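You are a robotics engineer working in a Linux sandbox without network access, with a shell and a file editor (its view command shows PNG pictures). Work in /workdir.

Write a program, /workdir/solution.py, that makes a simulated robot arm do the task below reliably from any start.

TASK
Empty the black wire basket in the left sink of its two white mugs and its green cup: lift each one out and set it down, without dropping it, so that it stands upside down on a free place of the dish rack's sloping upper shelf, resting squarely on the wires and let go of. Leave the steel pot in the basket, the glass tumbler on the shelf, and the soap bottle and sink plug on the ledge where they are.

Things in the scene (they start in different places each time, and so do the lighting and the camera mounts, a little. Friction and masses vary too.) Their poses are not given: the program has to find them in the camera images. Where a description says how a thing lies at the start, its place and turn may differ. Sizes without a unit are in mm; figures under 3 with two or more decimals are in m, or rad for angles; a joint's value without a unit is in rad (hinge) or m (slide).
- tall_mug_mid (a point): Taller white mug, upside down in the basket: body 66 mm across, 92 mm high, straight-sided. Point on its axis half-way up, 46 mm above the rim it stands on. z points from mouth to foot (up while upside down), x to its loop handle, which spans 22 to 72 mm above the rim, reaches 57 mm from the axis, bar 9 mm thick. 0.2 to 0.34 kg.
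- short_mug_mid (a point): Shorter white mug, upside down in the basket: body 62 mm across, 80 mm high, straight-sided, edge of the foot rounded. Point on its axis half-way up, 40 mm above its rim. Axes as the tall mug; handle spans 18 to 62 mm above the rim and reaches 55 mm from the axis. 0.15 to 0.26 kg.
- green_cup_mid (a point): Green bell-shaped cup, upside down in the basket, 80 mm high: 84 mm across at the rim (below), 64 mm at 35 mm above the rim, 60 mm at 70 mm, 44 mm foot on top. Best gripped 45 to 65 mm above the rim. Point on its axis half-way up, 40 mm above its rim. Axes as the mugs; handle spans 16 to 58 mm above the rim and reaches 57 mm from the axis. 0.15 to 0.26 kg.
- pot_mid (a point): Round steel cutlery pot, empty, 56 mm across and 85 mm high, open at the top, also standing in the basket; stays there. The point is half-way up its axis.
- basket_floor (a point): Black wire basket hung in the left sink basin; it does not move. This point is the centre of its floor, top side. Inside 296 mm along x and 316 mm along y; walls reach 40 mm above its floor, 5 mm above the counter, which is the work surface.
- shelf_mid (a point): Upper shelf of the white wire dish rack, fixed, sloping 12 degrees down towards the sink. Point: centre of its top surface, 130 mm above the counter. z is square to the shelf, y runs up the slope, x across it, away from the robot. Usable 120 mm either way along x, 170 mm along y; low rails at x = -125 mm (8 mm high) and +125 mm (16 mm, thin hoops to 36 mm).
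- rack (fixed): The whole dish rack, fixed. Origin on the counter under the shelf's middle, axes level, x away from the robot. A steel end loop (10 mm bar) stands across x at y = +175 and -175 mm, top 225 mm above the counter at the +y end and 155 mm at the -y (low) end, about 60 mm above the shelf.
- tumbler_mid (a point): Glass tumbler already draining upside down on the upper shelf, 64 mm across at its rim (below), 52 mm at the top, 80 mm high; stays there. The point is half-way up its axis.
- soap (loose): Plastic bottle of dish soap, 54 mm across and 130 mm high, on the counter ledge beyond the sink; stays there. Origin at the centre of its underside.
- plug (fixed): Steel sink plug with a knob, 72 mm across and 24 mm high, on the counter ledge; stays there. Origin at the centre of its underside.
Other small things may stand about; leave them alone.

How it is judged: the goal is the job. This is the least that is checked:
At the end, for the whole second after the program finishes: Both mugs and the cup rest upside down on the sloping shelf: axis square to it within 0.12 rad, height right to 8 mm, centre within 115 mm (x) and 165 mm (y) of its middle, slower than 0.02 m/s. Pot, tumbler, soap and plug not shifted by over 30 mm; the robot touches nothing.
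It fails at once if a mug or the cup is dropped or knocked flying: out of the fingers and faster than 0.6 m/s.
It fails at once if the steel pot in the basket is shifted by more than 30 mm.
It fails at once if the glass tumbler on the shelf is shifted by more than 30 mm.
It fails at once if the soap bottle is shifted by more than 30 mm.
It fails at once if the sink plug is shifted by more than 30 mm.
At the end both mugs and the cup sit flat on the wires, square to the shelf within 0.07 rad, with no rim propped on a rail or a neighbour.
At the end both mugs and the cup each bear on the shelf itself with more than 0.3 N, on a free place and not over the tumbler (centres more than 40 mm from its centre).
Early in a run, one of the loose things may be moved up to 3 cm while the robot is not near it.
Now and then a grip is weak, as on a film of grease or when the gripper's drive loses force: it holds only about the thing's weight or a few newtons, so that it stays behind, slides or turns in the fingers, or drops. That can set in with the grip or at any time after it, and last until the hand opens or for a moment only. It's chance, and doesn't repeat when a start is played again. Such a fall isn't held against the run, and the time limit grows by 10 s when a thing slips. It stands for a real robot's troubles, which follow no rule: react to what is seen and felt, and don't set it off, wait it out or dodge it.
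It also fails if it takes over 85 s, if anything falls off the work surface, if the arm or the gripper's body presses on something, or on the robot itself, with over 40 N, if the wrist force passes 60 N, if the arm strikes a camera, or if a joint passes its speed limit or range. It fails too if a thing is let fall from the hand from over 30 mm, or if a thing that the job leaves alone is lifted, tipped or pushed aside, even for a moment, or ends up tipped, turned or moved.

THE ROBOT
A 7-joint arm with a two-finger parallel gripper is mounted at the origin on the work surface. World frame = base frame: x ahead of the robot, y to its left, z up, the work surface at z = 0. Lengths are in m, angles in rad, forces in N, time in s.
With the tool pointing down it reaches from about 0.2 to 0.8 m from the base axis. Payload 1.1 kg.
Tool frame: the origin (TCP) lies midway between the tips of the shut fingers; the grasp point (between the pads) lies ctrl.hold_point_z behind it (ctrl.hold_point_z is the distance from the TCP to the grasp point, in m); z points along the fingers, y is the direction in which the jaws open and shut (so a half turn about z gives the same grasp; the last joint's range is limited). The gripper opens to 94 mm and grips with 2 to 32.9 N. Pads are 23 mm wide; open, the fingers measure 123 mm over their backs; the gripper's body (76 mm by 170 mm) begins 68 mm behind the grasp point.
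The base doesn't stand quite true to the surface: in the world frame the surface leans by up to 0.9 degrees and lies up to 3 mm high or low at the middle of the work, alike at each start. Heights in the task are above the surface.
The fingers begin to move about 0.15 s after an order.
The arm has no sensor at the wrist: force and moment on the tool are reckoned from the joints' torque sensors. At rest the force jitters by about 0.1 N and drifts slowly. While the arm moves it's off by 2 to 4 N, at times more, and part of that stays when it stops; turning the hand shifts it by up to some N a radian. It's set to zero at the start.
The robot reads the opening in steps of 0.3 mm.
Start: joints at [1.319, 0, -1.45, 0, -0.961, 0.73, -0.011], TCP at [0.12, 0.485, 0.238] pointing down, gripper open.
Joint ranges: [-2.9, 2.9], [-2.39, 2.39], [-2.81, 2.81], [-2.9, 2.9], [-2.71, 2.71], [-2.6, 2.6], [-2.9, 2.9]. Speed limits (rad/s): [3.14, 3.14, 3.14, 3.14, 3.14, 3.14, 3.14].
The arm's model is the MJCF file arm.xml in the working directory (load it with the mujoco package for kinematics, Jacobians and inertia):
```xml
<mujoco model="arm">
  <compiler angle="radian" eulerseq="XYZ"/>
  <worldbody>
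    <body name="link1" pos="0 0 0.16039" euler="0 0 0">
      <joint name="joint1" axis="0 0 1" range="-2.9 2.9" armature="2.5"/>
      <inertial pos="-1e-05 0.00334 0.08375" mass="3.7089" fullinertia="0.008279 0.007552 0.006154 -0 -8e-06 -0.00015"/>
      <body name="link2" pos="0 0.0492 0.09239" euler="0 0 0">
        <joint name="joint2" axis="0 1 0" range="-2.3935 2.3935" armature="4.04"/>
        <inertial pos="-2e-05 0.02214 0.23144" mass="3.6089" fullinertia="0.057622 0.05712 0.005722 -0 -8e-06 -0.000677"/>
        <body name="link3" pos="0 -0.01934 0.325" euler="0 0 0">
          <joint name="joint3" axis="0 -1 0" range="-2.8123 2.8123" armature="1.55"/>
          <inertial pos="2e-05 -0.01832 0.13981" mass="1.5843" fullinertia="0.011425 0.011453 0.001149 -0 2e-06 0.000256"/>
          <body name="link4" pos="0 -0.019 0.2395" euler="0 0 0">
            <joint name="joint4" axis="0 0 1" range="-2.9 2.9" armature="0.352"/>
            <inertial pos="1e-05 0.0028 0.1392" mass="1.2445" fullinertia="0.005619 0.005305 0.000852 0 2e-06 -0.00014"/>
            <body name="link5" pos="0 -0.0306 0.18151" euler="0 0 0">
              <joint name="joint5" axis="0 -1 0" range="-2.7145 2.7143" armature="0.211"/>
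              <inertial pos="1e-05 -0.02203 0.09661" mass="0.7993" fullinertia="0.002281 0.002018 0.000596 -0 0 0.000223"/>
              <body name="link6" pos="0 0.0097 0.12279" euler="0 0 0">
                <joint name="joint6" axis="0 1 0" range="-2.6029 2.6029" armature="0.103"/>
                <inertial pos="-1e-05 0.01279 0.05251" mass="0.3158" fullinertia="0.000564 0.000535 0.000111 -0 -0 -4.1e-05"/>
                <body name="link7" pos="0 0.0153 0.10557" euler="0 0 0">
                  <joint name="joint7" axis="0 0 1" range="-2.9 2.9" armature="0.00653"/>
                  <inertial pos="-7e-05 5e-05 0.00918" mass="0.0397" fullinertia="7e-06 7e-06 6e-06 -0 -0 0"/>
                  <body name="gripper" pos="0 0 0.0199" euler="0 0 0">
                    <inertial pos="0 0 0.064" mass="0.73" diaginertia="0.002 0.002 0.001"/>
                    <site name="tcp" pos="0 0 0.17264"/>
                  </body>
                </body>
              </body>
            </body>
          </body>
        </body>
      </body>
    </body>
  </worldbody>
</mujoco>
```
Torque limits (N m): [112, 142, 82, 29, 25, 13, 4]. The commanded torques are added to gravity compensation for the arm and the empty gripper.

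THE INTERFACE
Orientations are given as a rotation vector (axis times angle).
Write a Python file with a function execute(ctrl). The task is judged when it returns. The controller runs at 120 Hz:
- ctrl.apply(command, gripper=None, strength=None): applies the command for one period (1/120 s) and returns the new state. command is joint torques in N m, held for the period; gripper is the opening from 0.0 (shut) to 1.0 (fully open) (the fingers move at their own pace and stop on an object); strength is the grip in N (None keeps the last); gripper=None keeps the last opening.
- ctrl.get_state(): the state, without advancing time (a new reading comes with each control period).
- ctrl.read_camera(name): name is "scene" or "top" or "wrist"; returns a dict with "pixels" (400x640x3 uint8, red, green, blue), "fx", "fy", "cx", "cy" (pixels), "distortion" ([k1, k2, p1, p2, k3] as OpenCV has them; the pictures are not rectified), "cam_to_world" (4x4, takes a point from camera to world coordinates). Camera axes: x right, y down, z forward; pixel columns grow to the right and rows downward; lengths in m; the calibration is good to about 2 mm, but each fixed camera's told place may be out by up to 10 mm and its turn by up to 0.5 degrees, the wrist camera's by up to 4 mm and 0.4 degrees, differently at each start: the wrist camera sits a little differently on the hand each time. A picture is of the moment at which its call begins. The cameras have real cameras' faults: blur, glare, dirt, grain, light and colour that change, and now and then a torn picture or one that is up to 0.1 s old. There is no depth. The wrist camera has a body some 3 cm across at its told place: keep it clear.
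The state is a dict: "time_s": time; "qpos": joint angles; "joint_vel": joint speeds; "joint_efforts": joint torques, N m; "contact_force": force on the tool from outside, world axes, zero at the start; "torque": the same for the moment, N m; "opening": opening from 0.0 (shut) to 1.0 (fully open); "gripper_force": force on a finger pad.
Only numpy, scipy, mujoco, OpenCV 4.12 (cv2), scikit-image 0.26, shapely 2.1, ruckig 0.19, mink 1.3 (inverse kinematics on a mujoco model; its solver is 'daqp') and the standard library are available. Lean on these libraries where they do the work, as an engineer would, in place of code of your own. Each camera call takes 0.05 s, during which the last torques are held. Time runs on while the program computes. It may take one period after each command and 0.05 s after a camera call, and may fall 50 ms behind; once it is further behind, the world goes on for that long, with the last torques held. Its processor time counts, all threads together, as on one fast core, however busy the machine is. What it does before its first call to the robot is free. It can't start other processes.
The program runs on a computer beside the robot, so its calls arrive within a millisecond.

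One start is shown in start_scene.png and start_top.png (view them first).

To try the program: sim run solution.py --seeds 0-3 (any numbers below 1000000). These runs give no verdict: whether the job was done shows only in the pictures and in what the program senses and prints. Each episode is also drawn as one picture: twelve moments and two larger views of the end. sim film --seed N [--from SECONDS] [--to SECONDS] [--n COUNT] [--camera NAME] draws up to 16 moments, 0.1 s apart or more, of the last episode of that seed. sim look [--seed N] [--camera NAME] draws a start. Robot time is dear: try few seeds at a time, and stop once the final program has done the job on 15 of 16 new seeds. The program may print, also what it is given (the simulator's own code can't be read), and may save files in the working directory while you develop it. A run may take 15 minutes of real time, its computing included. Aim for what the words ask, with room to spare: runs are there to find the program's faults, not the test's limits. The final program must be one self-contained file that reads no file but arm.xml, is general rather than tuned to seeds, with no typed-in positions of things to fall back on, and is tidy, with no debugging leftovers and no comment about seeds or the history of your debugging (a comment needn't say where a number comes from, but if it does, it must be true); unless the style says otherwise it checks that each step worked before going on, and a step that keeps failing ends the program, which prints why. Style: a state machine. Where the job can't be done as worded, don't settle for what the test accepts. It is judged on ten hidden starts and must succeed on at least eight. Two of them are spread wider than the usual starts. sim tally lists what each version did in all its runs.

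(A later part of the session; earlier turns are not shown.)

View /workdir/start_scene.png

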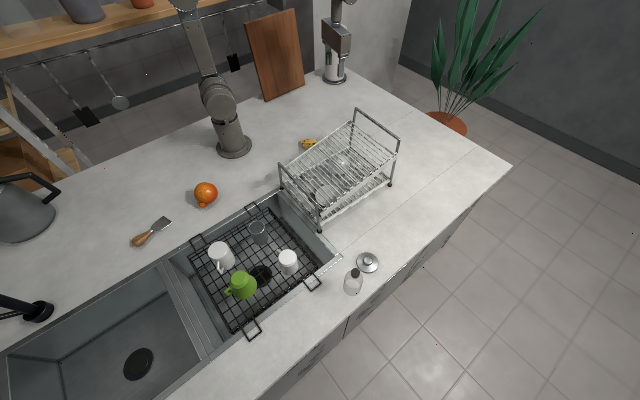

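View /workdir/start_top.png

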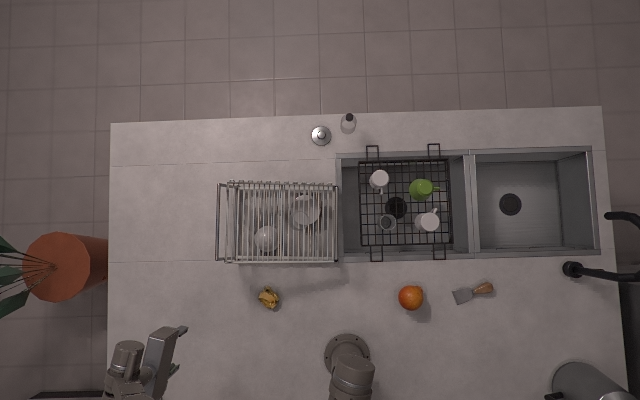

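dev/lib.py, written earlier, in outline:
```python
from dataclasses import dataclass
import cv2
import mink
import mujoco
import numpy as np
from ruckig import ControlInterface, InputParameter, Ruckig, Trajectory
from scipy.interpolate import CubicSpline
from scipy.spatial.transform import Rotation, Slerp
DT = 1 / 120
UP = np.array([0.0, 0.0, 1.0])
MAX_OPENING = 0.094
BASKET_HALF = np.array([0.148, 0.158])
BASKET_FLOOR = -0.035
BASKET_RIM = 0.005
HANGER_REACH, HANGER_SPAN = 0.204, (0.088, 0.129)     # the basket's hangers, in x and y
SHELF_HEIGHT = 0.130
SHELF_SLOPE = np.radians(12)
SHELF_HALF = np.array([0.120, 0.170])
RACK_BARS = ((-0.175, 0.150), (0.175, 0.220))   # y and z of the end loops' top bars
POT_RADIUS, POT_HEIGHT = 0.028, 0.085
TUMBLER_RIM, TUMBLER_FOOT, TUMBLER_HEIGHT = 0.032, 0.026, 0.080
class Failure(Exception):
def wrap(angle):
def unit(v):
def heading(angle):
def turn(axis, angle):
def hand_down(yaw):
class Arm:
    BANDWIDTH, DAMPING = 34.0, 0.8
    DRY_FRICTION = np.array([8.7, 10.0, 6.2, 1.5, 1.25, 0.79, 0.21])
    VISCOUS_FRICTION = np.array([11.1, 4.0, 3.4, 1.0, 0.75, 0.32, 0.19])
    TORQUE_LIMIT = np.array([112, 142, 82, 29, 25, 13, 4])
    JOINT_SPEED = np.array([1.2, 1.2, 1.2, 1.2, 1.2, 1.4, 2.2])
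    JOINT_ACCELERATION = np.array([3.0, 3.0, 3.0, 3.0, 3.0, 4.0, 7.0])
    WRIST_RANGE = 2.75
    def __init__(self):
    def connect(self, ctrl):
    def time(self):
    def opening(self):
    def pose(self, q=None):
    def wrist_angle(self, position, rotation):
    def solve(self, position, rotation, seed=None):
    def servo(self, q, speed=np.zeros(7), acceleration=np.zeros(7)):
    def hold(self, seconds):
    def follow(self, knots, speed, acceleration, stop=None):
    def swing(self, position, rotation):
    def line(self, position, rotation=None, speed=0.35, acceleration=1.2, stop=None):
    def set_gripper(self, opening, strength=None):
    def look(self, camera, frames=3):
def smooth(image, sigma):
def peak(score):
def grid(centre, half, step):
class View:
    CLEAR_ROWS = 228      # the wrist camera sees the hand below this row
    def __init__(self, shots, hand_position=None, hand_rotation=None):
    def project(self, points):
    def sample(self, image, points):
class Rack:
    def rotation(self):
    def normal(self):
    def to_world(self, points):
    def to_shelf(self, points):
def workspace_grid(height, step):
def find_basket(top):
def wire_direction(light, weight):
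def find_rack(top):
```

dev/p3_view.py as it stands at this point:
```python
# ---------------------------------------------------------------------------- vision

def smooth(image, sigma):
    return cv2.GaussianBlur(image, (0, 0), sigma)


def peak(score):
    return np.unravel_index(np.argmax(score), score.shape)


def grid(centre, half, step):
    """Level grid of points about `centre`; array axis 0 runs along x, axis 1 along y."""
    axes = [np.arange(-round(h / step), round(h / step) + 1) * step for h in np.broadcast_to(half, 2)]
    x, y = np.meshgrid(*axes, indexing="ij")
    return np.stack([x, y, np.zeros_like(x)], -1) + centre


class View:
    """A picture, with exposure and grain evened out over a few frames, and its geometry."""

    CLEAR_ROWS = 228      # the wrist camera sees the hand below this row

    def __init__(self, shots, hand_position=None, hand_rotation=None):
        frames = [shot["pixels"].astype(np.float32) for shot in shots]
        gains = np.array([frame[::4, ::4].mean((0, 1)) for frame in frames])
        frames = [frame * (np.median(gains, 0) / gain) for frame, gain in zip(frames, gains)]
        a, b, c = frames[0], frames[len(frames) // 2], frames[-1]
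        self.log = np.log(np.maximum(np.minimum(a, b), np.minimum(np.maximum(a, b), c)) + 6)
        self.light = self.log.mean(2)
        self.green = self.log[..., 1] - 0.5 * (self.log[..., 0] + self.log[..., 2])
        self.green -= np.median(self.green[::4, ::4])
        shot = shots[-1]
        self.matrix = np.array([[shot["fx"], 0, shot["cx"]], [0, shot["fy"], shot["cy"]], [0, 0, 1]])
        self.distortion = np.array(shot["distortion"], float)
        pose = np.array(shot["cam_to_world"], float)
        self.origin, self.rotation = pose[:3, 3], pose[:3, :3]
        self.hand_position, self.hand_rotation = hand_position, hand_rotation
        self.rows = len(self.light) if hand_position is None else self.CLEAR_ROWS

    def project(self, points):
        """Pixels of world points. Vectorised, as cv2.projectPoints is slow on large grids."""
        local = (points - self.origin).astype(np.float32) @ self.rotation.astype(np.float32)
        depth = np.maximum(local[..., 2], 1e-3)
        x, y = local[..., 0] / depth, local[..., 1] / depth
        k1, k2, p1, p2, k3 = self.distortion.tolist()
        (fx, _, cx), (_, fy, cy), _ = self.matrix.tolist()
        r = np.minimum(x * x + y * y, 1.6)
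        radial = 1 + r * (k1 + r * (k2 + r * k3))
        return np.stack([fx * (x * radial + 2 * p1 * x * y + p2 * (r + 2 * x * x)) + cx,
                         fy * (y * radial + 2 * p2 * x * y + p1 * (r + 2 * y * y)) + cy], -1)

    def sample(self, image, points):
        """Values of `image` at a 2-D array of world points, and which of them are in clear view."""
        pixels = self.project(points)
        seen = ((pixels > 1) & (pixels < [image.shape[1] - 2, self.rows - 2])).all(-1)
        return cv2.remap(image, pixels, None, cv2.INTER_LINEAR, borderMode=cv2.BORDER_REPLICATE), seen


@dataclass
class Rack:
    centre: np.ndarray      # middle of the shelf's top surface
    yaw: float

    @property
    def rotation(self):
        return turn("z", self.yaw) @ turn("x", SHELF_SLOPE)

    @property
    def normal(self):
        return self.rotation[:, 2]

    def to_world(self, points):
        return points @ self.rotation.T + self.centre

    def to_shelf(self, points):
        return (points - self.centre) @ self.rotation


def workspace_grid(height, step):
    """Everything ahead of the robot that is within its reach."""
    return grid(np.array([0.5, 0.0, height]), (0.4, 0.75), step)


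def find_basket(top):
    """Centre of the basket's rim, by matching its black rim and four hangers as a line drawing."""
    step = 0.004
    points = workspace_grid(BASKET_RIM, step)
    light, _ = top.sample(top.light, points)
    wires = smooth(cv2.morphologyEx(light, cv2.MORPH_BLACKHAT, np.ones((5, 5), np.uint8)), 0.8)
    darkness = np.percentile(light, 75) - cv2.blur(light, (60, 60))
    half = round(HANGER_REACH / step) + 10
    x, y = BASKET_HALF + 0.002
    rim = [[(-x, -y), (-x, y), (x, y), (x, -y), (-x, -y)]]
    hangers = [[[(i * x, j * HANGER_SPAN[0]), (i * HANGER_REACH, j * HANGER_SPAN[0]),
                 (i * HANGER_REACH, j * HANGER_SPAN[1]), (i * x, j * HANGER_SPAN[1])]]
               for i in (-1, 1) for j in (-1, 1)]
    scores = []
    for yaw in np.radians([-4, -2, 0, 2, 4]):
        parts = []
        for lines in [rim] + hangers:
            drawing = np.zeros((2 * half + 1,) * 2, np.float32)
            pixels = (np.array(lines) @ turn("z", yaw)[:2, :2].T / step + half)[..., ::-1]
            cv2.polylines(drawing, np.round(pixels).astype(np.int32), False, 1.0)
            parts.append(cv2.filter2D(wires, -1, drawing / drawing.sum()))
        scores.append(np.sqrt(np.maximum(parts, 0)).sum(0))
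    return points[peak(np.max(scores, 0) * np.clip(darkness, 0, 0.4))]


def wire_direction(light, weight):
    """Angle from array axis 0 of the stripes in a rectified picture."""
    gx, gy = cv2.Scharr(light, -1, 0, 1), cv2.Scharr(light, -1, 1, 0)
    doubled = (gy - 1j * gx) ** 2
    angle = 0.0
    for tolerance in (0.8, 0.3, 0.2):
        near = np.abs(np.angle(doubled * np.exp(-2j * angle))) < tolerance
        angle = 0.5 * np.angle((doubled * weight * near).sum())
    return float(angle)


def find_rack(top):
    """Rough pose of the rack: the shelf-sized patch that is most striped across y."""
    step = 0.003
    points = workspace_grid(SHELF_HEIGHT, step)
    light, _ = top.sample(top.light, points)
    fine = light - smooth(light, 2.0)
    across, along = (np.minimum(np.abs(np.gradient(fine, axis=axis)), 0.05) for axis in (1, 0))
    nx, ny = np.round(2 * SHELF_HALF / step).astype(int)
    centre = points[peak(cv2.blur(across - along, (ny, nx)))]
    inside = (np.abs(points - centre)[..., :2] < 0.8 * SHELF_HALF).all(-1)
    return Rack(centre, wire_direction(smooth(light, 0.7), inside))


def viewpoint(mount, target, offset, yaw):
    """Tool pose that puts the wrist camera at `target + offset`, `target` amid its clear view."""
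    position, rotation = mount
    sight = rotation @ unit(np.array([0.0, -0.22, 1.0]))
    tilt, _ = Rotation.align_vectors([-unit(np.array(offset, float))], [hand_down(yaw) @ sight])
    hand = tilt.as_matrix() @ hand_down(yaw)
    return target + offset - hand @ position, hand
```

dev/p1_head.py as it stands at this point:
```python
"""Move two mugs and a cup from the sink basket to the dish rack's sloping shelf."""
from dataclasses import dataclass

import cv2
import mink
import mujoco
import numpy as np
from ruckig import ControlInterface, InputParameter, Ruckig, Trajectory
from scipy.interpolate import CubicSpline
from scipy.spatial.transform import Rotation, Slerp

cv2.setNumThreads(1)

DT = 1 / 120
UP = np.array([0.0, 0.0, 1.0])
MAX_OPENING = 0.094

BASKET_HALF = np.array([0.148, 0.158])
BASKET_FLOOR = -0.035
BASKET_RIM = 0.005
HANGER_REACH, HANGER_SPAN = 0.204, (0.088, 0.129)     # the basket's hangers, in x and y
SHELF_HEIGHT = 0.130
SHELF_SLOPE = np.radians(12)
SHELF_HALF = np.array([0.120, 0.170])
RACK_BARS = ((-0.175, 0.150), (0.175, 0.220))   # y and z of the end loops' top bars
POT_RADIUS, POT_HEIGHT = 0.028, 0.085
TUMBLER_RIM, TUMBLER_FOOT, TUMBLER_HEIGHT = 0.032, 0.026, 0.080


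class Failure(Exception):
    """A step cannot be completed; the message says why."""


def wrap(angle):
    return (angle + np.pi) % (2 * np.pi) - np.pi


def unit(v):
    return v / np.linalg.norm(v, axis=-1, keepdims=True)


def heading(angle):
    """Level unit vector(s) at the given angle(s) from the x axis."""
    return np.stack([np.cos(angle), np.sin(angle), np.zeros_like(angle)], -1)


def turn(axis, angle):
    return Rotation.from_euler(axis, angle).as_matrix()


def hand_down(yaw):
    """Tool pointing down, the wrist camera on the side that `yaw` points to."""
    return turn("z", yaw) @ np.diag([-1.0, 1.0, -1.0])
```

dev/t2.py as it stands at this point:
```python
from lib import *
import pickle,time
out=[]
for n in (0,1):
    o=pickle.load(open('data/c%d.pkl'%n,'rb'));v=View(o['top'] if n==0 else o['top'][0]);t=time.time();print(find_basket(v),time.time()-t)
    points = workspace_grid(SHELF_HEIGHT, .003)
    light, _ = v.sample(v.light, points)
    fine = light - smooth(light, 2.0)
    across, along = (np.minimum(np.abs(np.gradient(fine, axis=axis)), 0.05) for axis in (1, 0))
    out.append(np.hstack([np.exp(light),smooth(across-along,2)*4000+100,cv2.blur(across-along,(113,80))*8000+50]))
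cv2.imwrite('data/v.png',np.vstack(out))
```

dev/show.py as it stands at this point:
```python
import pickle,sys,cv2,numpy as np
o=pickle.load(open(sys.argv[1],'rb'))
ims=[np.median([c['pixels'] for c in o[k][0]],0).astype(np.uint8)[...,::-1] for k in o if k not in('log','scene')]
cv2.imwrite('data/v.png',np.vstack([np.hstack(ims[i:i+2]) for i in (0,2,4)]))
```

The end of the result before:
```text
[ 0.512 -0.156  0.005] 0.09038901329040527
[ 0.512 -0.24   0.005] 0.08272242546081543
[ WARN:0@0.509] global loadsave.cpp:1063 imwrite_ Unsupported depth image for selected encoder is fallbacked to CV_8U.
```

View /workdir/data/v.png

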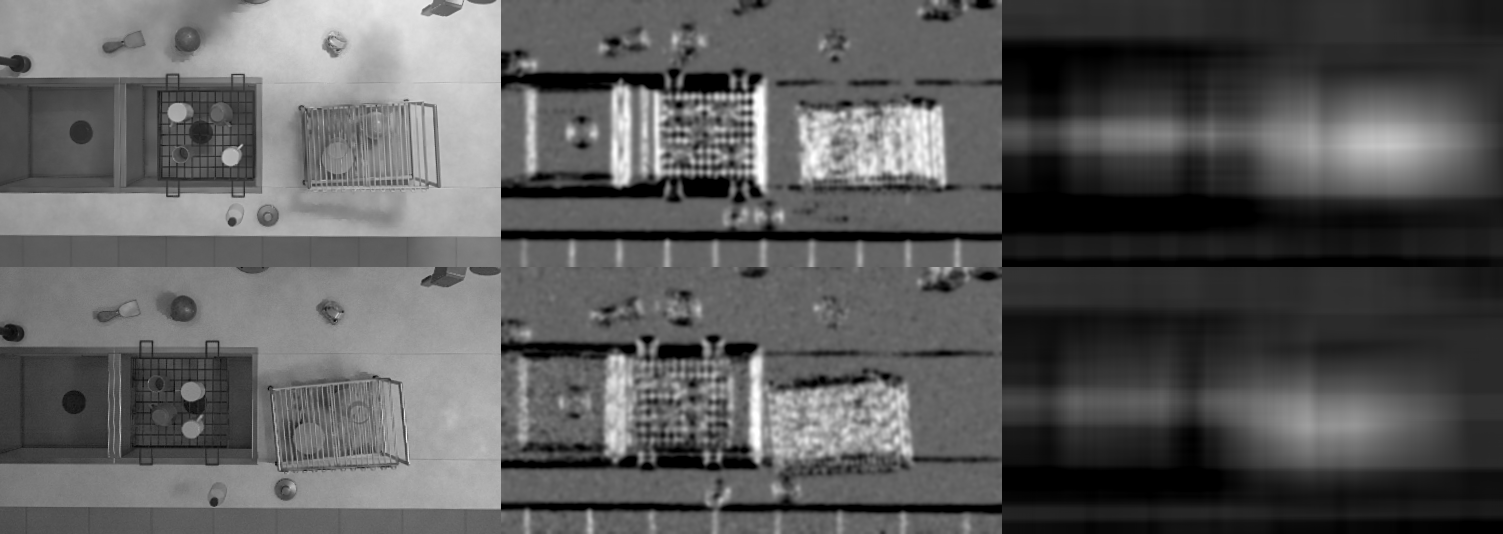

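```bash
cd /workdir; python3 - <<'E'
s=open('dev/p3_view.py').read()
s=s.replace('''    return Rack(centre, wire_direction(smooth(light, 0.7), inside))
''','''    return refine_rack([top], Rack(centre, wire_direction(smooth(light, 0.7), inside)), 0.10)


def refine_rack(views, rack, reach):
    """Turn from the wires, y from the end loops' bars, x from where the wires end."""
    step = 0.001
    turns = []
    for view in views:
        light, seen = view.sample(view.light, rack.to_world(grid(np.zeros(3), (0.08, 0.12), 0.002)))
        turns.append(wire_direction(smooth(light, 0.7), seen))
    yaw = rack.yaw + np.median(turns)
    level, foot = turn("z", yaw), rack.centre * [1, 1, 0]

    score = 0
    for view in views:
        for y, z in RACK_BARS:
            points = grid(np.array([0, y, z]), (0.06, reach + 0.05), step)[::4] @ level.T + foot
            light, seen = view.sample(view.light, points)
            edge = np.minimum(np.abs(np.gradient(light.mean(0))) * (seen.mean(0) > 0.5), 0.08)
            edge = maximum_filter1d(edge, 3)
            score = score + np.sqrt(np.roll(edge, 5) * np.roll(edge, -5))[50:-50]
            if y > 0:       # beyond the high bar there is only bare counter
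                score = score + (edge - np.roll(maximum_filter1d(edge, 30), -28))[50:-50]
    centre = rack.centre + level[:, 1] * (np.argmax(gaussian_filter1d(score, 1.5)) * step - reach)

    score, half = 0, round(WIRE_HALF_LENGTH / step)
    for view in views:
        points = Rack(centre, yaw).to_world(grid(np.zeros(3), (WIRE_HALF_LENGTH + 0.06, 0.14), step))
        light, seen = view.sample(view.light, points)
        stripes = np.minimum(np.abs(np.gradient(smooth(light, 1.0), axis=1)), 0.02).mean(1)
        rise = gaussian_filter1d(stripes, 4, order=1) * (seen.mean(1) > 0.6)
        score = score + rise[:-2 * half] - rise[2 * half:]
    return Rack(centre + level[:, 0] * (np.argmax(score) * step - 0.06), yaw)
''')
open('dev/p3_view.py','w').write(s)
s=open('dev/p1_head.py').read()
s=s.replace("RACK_BARS =","WIRE_HALF_LENGTH = 0.122\nRACK_BARS =").replace("from scipy.spatial","from scipy.ndimage import gaussian_filter1d, maximum_filter1d\nfrom scipy.spatial")
open('dev/p1_head.py','w').write(s)
E
cat dev/p1* dev/p2* dev/p3* > dev/lib.py; cat dev/lib.py dev/p9* > dev/collect2.py
cd dev; python3 -c "
from lib import *
import pickle
o=pickle.load(open('../data/c0.pkl','rb'));print(find_rack(View(o['top'])))
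o=pickle.load(open('../data/c1.pkl','rb'));r=find_rack(View(o['top'][0]));print(r)
for k in ('r0','r1','r2'): print(refine_rack([View(*o[k])],r,.04))
"
```

```text
Rack(centre=array([0.53565004, 0.34370554, 0.13      ]), yaw=np.float64(0.05688563105650246))
Rack(centre=array([0.5921007, 0.2548274, 0.13     ]), yaw=np.float64(0.07755657751113176))
Rack(centre=array([0.56551221, 0.24925495, 0.13      ]), yaw=np.float64(0.09593393560498953))
Rack(centre=array([0.59229417, 0.25283678, 0.13      ]), yaw=np.float64(0.09688591491430998))
Rack(centre=array([0.58494442, 0.25616442, 0.13      ]), yaw=np.float64(0.09359772223979235))
```

```bash
cd /workdir; sim run dev/collect2.py --seeds 3-7 | grep -v '^    [0-9.]* \['
```

```text
seed 3: ran (10.93 s, 0.13 s of it while the program computed)
  peaks (forces smoothed over 0.04 s; joint_speed as a share of its limit): {'wrist_N': 1.69, 'joint_speed': 0.71}
  printed:
    [ 0.504 -0.256  0.005] Rack(centre=array([0.3936894 , 0.32594382, 0.13      ]), yaw=np.float64(0.013520787004381418)) 0.8
    [1.   1.05 1.02 1.06 1.01 1.01 0.94]
    2
seed 4: stopped at 1.80 s: the program stopped with an error, or used up its computing time (1.8 s, 0.12 s of it while the program computed)
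  peaks (forces smoothed over 0.04 s; joint_speed as a share of its limit): {'wrist_N': 1.0, 'joint_speed': 0.23}
  printed:
    Traceback (most recent call last):
      File "/workdir/dev/collect2.py", line 409, in execute
        A.swing(*viewpoint(mount,r.centre+[0,0,.03],off,0.0)); look('r%d'%k); print(A.time,A.target.round(2))
        ~~~~~~~^^^^^^^^^^^^^^^^^^^^^^^^^^^^^^^^^^^^^^^^^^^^^^
      File "/workdir/dev/collect2.py", line 188, in swing
        self.follow([self.target, self.solve(position, rotation)], np.inf, np.inf)
                                  ~~~~~~~~~~^^^^^^^^^^^^^^^^^^^^
      File "/workdir/dev/collect2.py", line 124, in solve
        raise Failure(f"the arm cannot reach {np.round(position, 3)}")
    program.Failure: the arm cannot reach [0.548 0.407 0.432]
    [ 0.532 -0.212  0.005] Rack(centre=array([0.61419916, 0.33202886, 0.13      ]), yaw=np.float64(-0.009950803127139807)) 0.8
seed 5: ran (10.96 s, 0.12 s of it while the program computed)
  peaks (forces smoothed over 0.04 s; joint_speed as a share of its limit): {'wrist_N': 1.77, 'joint_speed': 0.7}
  printed:
    [ 0.528 -0.184  0.005] Rack(centre=array([0.41822567, 0.34212316, 0.13      ]), yaw=np.float64(0.06560931098647416)) 0.8
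    [1.   1.04 1.05 1.06 1.01 0.99 0.94]
    3
seed 6: ran (10.85 s, 0.12 s of it while the program computed)
  peaks (forces smoothed over 0.04 s; joint_speed as a share of its limit): {'wrist_N': 1.79, 'joint_speed': 0.7}
  printed:
    [ 0.52  -0.24   0.005] Rack(centre=array([0.41729631, 0.31489775, 0.13      ]), yaw=np.float64(0.023495295317843556)) 0.8
    [1.   1.06 0.99 1.06 1.01 1.01 0.94]
    4
seed 7: ran (10.83 s, 0.12 s of it while the program computed)
  peaks (forces smoothed over 0.04 s; joint_speed as a share of its limit): {'wrist_N': 1.73, 'joint_speed': 0.7}
  printed:
    [ 0.524 -0.176  0.005] Rack(centre=array([0.52763599, 0.23624508, 0.13      ]), yaw=np.float64(0.018401526613160968)) 0.8
    [0.99 1.04 0.99 1.06 1.01 1.01 0.94]
    5
seed 3 drawn, picture: /workdir/pics/film_8_3.png
seed 4 drawn, picture: /workdir/pics/film_8_4.png
seed 5 drawn, picture: /workdir/pics/film_8_5.png
seed 6 drawn, picture: /workdir/pics/film_8_6.png
seed 7 drawn, picture: /workdir/pics/film_8_7.png
5 run
```

```bash
cd /workdir; cat > dev/p4_things.py <<'E'
def tumbler_score(view, rack, places):
    """Evidence for the tumbler at each of `places` (shelf frame): its tint and its outline."""
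    angles = np.linspace(0, 2 * np.pi, 28, endpoint=False)
    outward = heading(angles)
    eye = rack.to_shelf(view.origin)
    shrink = eye[2] / (eye[2] - TUMBLER_HEIGHT)
    foot = eye + (places + TUMBLER_HEIGHT * UP - eye) * shrink      # the foot as seen on the shelf
    lean = (foot - places)[:, None] * [1, 1, 0]
    radius = TUMBLER_FOOT * shrink
    on_foot = (lean * outward).sum(-1, keepdims=True) + radius > TUMBLER_RIM
    outline = places[:, None] + np.where(on_foot, lean + radius * outward, TUMBLER_RIM * outward)

    step, half = 0.001, SHELF_HALF + 0.08
    log, seen = view.sample(view.log, rack.to_world(grid(np.zeros(3), half, step)))
    tint = smooth(0.3 * log[..., 1] + 0.7 * log[..., 2] - log[..., 0], 2.0)
    tint = np.clip(tint - np.median(tint[seen]), -0.06, 0.06)
    edges = np.minimum(np.abs(np.gradient(smooth(log.mean(2), 1.0), axis=0)), 0.02)
    edges = smooth(edges, 1.0) - smooth(edges, 5.0)

    def at(image, points):
        pixels = ((points[..., :2] + half) / step)[..., ::-1].astype(np.float32)
        return cv2.remap(image, pixels, None, cv2.INTER_LINEAR, borderMode=cv2.BORDER_REPLICATE)

    valid = at(seen.astype(np.float32), outline + 0.007 * outward)
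    middle = places[:, None] + lean / 2
    inside = (at(tint, outline - 0.005 * outward) + at(tint, (outline + middle) / 2)) / 2
    colour = ((inside - at(tint, outline + 0.007 * outward)) * valid).mean(1)
    contour = (at(edges, outline) * valid * np.abs(outward[:, 0])).mean(1)
    return colour / 0.005, contour / 0.0004


def find_tumbler(views, rack):
    """The tumbler's place in the shelf frame, and by how much it beats any other place."""
    places = grid(np.zeros(3), SHELF_HALF - 0.02, 0.003)
    flat = places.reshape(-1, 3)
    score = np.mean([sum(tumbler_score(view, rack, flat)) for view in views], 0)
    best = flat[np.argmax(score)]
    return best, score.max() - score[np.linalg.norm(flat - best, axis=1) > 0.035].max()


E
cat > dev/mk.sh <<'E'
cd /workdir; cat dev/p[1-7]_* > dev/lib.py
E
sh dev/mk.sh
cat > dev/t3.py <<'E'
from lib import *
import pickle,time,sys
np.set_printoptions(precision=3,suppress=True)
rows=[]
def draw(im,v,P,col=(0,0,255)):
    cv2.polylines(im,[np.round(v.project(np.array(P))*16).astype(np.int32)],False,col,1,cv2.LINE_AA,4)
for n in map(int,sys.argv[1:]):
    o=pickle.load(open('data/c%d.pkl'%n,'rb'));r0=find_rack(View(o['top'][0]));V=[View(*o[k]) for k in ('r0','r1','r2')]
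    t=time.time();r=refine_rack(V,r0,.04);r=refine_rack(V,r,.02);t1=time.time()
    print(n,r0.centre,r0.yaw,r.centre,r.yaw)
    p,m=find_tumbler(V,r);print('  ',p,m,t1-t,time.time()-t1)
    pl=grid(np.zeros(3), SHELF_HALF - 0.02, 0.003);f=pl.reshape(-1,3)
    for v in V:
        print('     ',[(f[np.argmax(s)][:2],s.max().round(1),s[np.linalg.norm(f-p,axis=1)>.035].max().round(1),s.std().round(2)) for s in tumbler_score(v,r,f)])
    row=[]
    for v in V:
        im=np.exp(v.log[...,::-1]);im=np.clip(im*130/im.mean(),0,255).astype(np.uint8)
        draw(im,v,r.to_world(np.array([[-.122,-.17,0],[-.122,.17,0],[.122,.17,0],[.122,-.17,0],[-.122,-.17,0]])))
        for y,z in RACK_BARS: draw(im,v,np.array([[-.11,y,z],[.11,y,z]])@turn('z',r.yaw).T+r.centre*[1,1,0],(255,0,0))
        c=heading(np.linspace(0,6.283,30));draw(im,v,r.to_world(p+c*.032),(0,160,0));draw(im,v,r.to_world(p+c*.026+UP*.08),(0,160,0))
        row.append(im[:290,:520])
    rows.append(np.hstack(row))
cv2.imwrite('data/v.png',np.vstack(rows))
E
python3 dev/t3.py 1 2 3 4 5 | sed 's/np.float..//g;s/array//g'
```

View /workdir/data/v.png

```text
1 [0.592 0.255 0.13 ] 0.07755657751113176 [0.566 0.25  0.13 ] 0.09592910192714044
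   [-0.036  0.069  0.   ] 8.458689369762704 0.05024600028991699 0.14488816261291504
      [(([-0.051,  0.024]), (6.0), (6.0), (1.08)), (([-0.036,  0.069]), (5.4), (4.3), (0.99))]
      [(([-0.033,  0.072]), (3.5), (3.2), (0.83)), (([-0.036,  0.069]), (11.5), (5.4), (1.02))]
      [(([-0.039, -0.009]), (3.8), (3.8), (0.97)), (([-0.036,  0.072]), (9.2), (4.4), (1.03))]
2 [0.394 0.326 0.13 ] 0.013520787004381418 [0.394 0.336 0.13 ] 0.021976354328216985
   [-0.015 -0.093  0.   ] 9.72518452789518 0.044910430908203125 0.14311742782592773
      [(([-0.015, -0.093]), (9.1), (3.6), (1.66)), (([0.015, 0.114]), (4.3), (4.3), (1.06))]
      [(([-0.018, -0.096]), (7.9), (3.4), (1.53)), (([ 0.006, -0.135]), (5.5), (5.5), (1.07))]
      [(([-0.015, -0.096]), (10.9), (4.3), (1.55)), (([-0.015, -0.093]), (7.1), (5.1), (1.09))]
3 [0.418 0.342 0.13 ] 0.06560931098647416 [0.425 0.346 0.13 ] 0.0870987034868449
   [ 0.006 -0.108  0.   ] 3.2751825182812366 0.04555034637451172 0.13489627838134766
      [(([-0.057, -0.024]), (4.2), (4.2), (1.32)), (([ 0.006, -0.111]), (4.8), (4.2), (1.03))]
      [(([-0.087,  0.057]), (3.6), (3.6), (0.89)), (([ 0.006, -0.108]), (4.4), (4.1), (1.0))]
      [(([-0.093, -0.126]), (5.1), (5.1), (1.14)), (([ 0.006, -0.108]), (6.3), (4.4), (1.07))]
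4 [0.417 0.315 0.13 ] 0.023495295317843556 [0.417 0.323 0.13 ] 0.006497455004137009
   [ 0.015 -0.048  0.   ] 7.225437857769894 0.045908451080322266 0.1424870491027832
      [(([ 0.015, -0.051]), (6.1), (4.6), (1.41)), (([ 0.015, -0.051]), (7.4), (4.0), (1.04))]
      [(([ 0.012, -0.045]), (5.0), (3.6), (1.06)), (([ 0.015, -0.051]), (4.5), (3.7), (1.0))]
      [(([ 0.015, -0.048]), (7.1), (3.8), (1.05)), (([ 0.015, -0.048]), (5.3), (5.2), (1.08))]
5 [0.528 0.236 0.13 ] 0.018401526613160968 [0.534 0.245 0.13 ] 0.006199545809067786
   [-0.018 -0.063  0.   ] 3.799817012482049 0.04479837417602539 0.14083003997802734
      [(([-0.021, -0.063]), (5.5), (4.5), (1.49)), (([-0.099, -0.147]), (5.0), (5.0), (1.14))]
      [(([ 0.015, -0.069]), (4.1), (3.9), (1.35)), (([-0.081,  0.048]), (5.0), (5.0), (1.13))]
      [(([-0.03 , -0.099]), (5.1), (5.1), (1.44)), (([-0.057,  0.018]), (6.9), (6.9), (1.11))]
```

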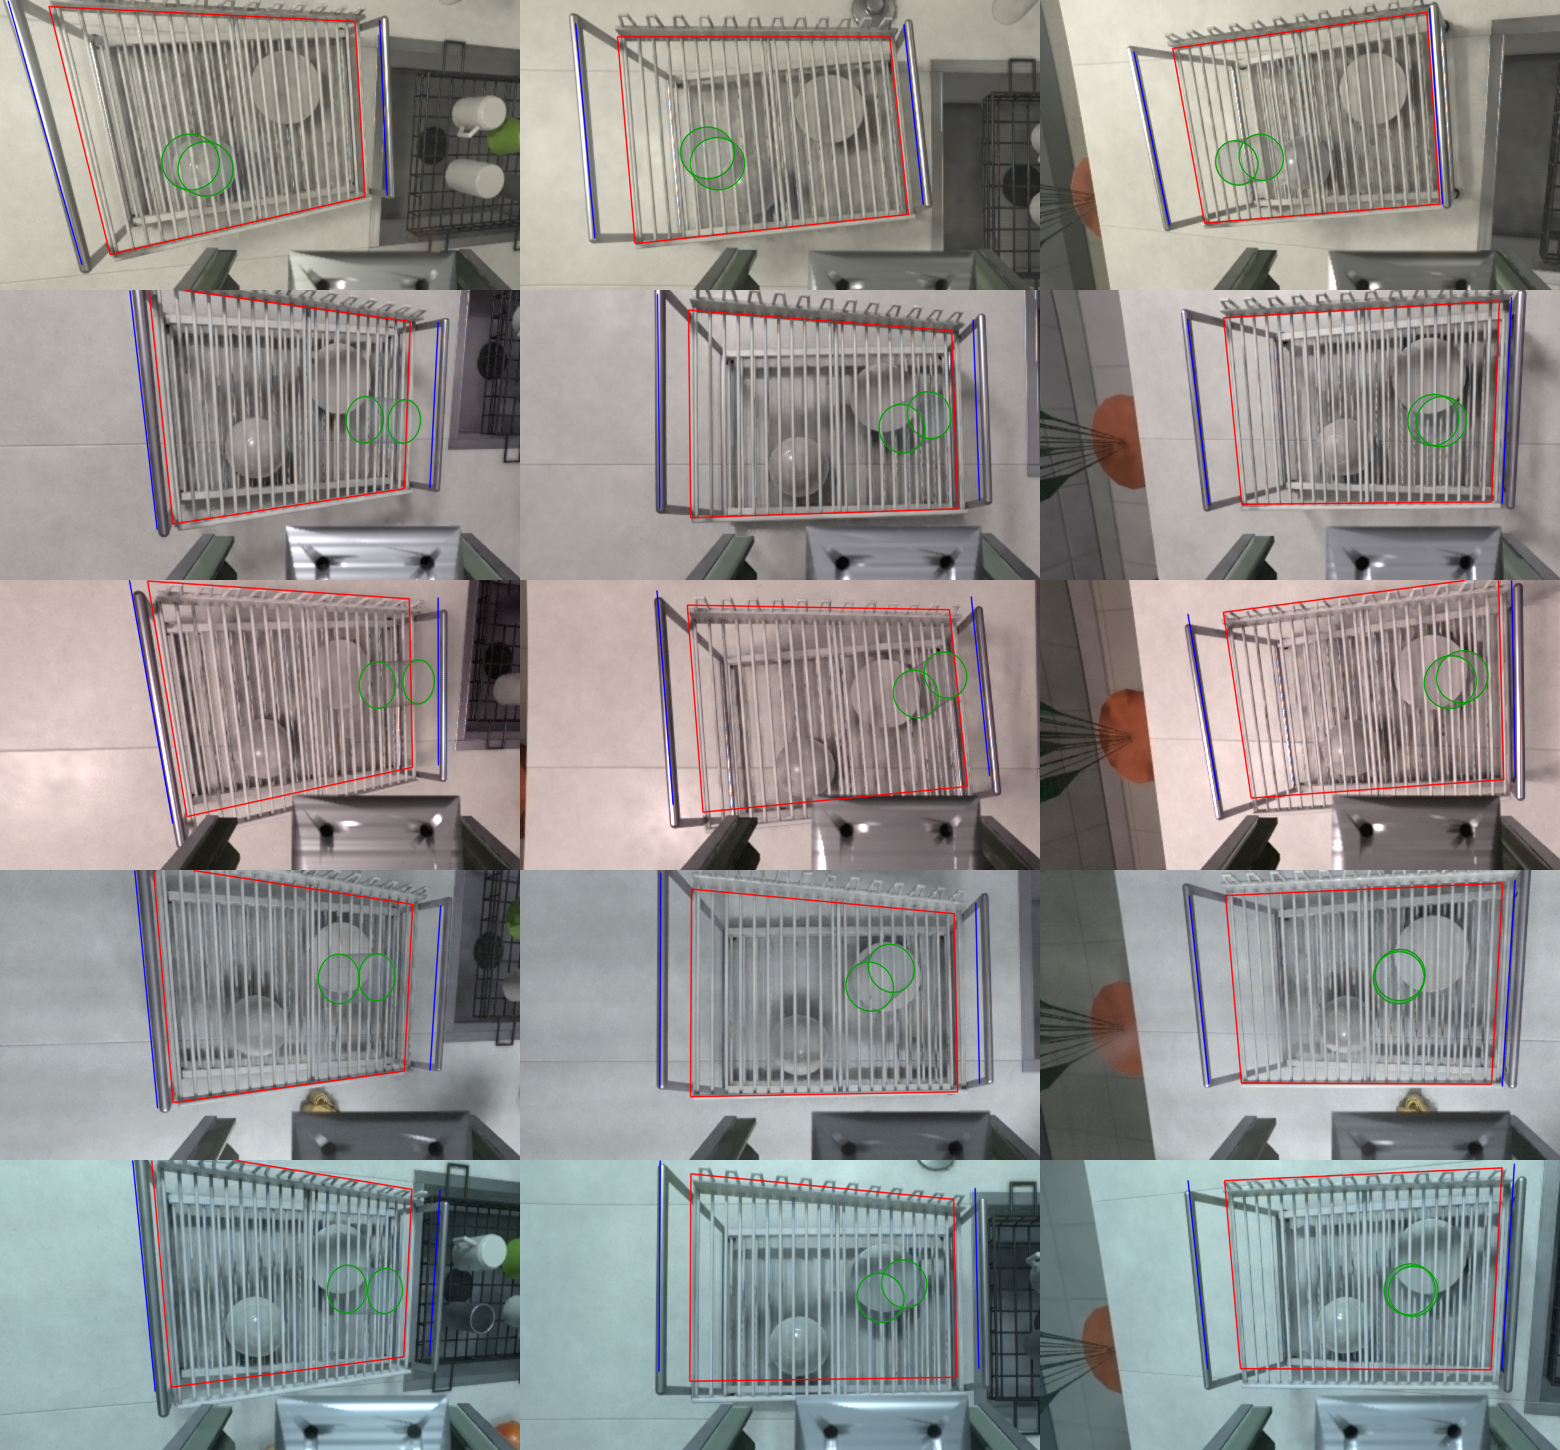

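```bash
cd /workdir; cat > dev/t4.py <<'E'
from lib import *
import pickle,time,sys
rows=[]
for n in map(int,sys.argv[1:]):
    o=pickle.load(open('data/c%d.pkl'%n,'rb'));r0=find_rack(View(o['top'][0]));V=[View(*o[k]) for k in ('r0','r1','r2')]
    r=refine_rack(V,r0,.04);r=refine_rack(V,r,.02)
    for v in V[:2]:
        log,seen=v.sample(v.log,r.to_world(grid(np.zeros(3),(.13,.2),.0008)))
        l=log.mean(2);t=smooth(0.3 * log[..., 1] + 0.7 * log[..., 2] - log[..., 0], 2.0)
        g=np.gradient(smooth(l,1.2),axis=0)
        rows.append(np.hstack([(l-l.mean())*250+128,(t-np.median(t))*1800+128,g*8000+128]))
cv2.imwrite('data/v.png',np.clip(np.vstack(rows),0,255).astype(np.uint8))
E
python3 dev/t4.py 3 5
```

View /workdir/data/v.png

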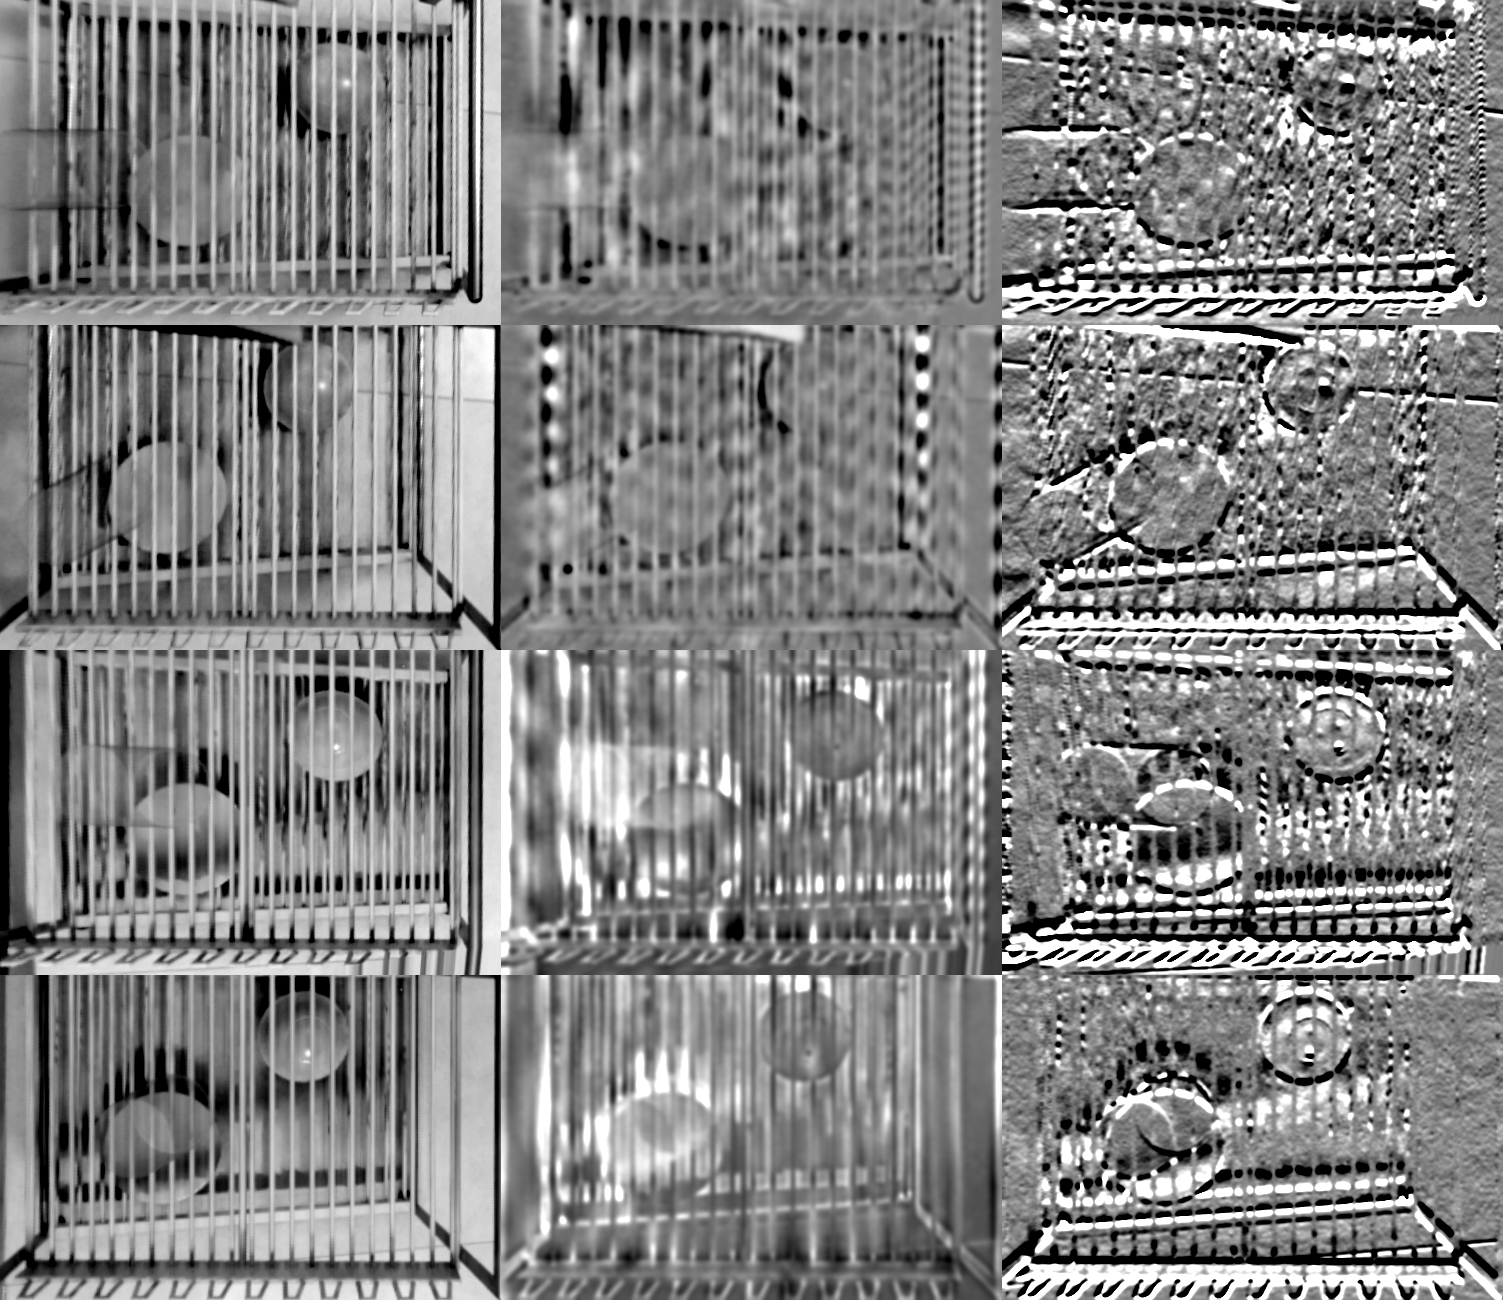

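```bash
cd /workdir; python3 - <<'E'
s=open('dev/p4_things.py').read()
a=s.index('def tumbler_score'); b=s.index('def find_tumbler')
s='''def tumbler_score(view, rack, places):
    """Evidence for the tumbler at each of `places` (shelf frame).

    The glass is a little bluer and darker than what is behind it. Only edges that cross
    the wires are used, so that the wires' own edges do not count.
    """
    step, half = 0.001, SHELF_HALF + [0.05, 0.12]
    log, seen = view.sample(view.log, rack.to_world(grid(np.zeros(3), half, step)))
    light = log.mean(2)
    tint = 0.3 * log[..., 1] + 0.7 * log[..., 2] - log[..., 0]
    coarse = [(smooth(image, 2.0) - smooth(image, 20.0))[50:-50, 120:-120].ravel() for image in (light, tint)]
    tint = smooth(tint - light * np.polyfit(*coarse, 1)[0], 2.0)
    tint_slope = np.clip(np.gradient(tint, axis=0), -0.003, 0.003)
    slope = np.gradient(smooth(light, 1.2), axis=0)
    slope = np.clip(slope - smooth(slope, 6.0), -0.008, 0.008)
    tint = np.clip(tint - np.median(tint[seen]), -0.05, 0.05)
    layers = cv2.merge([tint, smooth(tint_slope, 1.0), smooth(slope, 0.8), seen.astype(np.float32)])

    def at(points):
        pixels = ((points[..., :2] + half) / step)[..., ::-1].astype(np.float32)
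        return cv2.remap(layers, pixels, None, cv2.INTER_LINEAR).transpose(2, 0, 1)

    # The outline as cast on the shelf: the rim's half circle, the foot's, and two straight sides.
    eye = rack.to_shelf(view.origin)
    spread = eye[2] / (eye[2] - TUMBLER_HEIGHT)
    lean = ((places - eye) * (spread - 1) * [1, 1, 0])[:, None]
    arc, side = np.linspace(-1.4, 1.4, 10), np.linspace(0.05, 0.95, 10)
    angles = np.r_[arc, arc + np.pi, np.full(10, np.pi / 2), np.full(10, -np.pi / 2)]
    height = np.r_[np.ones(10), np.zeros(10), side, side][:, None]
    outward = heading(np.arctan2(lean[..., 1], lean[..., 0]) + angles)
    axis = places[:, None] + height * lean
    radius = TUMBLER_RIM + height * (TUMBLER_FOOT * spread - TUMBLER_RIM)
    weight = np.where(np.arange(40) < 20, 1.0, np.linalg.norm(lean, axis=-1) / 0.05)

    _, tint_edge, light_edge, valid = at(axis + radius * outward)
    beyond = at(axis + (radius + 0.008) * outward)
    weight = weight * valid * beyond[3]
    within = (at(axis + (radius - 0.006) * outward)[0] + at(axis + radius / 2 * outward)[0]) / 2
    cues = np.array([within - beyond[0], -tint_edge * outward[..., 0], light_edge * outward[..., 0]])
    cues = (cues * weight).sum(2) / np.sqrt(np.maximum((weight ** 2).sum(1), 20))
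    return cues / cues.std(1, keepdims=True)


'''+s[b:]
open('dev/p4_things.py','w').write(s)
s=open('dev/p3_view.py').read()
a=s.index('    score, half = 0, round(WIRE'); b=s.index('def viewpoint')
s=s[:a]+'''    score, half = 0, round(BAR_HALF_LENGTH / step)
    for view in views:
        for y, z in RACK_BARS:
            points = grid(np.array([0, y, z]), (BAR_HALF_LENGTH + 0.05, 0.012), step)
            light, seen = view.sample(view.light, points @ level.T + centre * [1, 1, 0])
            relief = np.minimum(np.abs(np.gradient(light, axis=1)).mean(1), 0.05)
            rise = gaussian_filter1d(relief, 3, order=1) * seen.all(1)
            score = score + (rise[:-2 * half] - rise[2 * half:]) * (2 if y > 0 else 1)
    return Rack(centre + level[:, 0] * (np.argmax(score) * step - 0.05), yaw)


'''+s[b:]
s=s.replace("y from the end loops' bars, x from where the wires end","place from the top bars of the end loops")
open('dev/p3_view.py','w').write(s)
s=open('dev/p1_head.py').read()
s=s.replace("WIRE_HALF_LENGTH = 0.122","BAR_HALF_LENGTH = 0.114")
open('dev/p1_head.py','w').write(s)
E
sh dev/mk.sh; python3 dev/t3.py 1 2 3 4 5 | sed 's/np.float..//g;s/array//g'
```

View /workdir/data/v.png

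```text
1 [0.574 0.253 0.13 ] 0.07755657751113176 [0.569 0.251 0.13 ] 0.09532440453767776
Traceback (most recent call last):
  File "/workdir/dev/t3.py", line 11, in <module>
    p,m=find_tumbler(V,r);print('  ',p,m,t1-t,time.time()-t1)
        ~~~~~~~~~~~~^^^^^
  File "/workdir/dev/lib.py", line 439, in find_tumbler
    score = np.mean([sum(tumbler_score(view, rack, flat)) for view in views], 0)
                         ~~~~~~~~~~~~~^^^^^^^^^^^^^^^^^^
  File "/workdir/dev/lib.py", line 408, in tumbler_score
    layers = cv2.merge([tint, smooth(tint_slope, 1.0), smooth(slope, 0.8), seen.astype(np.float32)])
cv2.error: OpenCV(4.12.0) /io/opencv/modules/core/src/merge.dispatch.cpp:130: error: (-215:Assertion failed) mv[i].size == mv[0].size && mv[i].depth() == depth in function 'merge'
```

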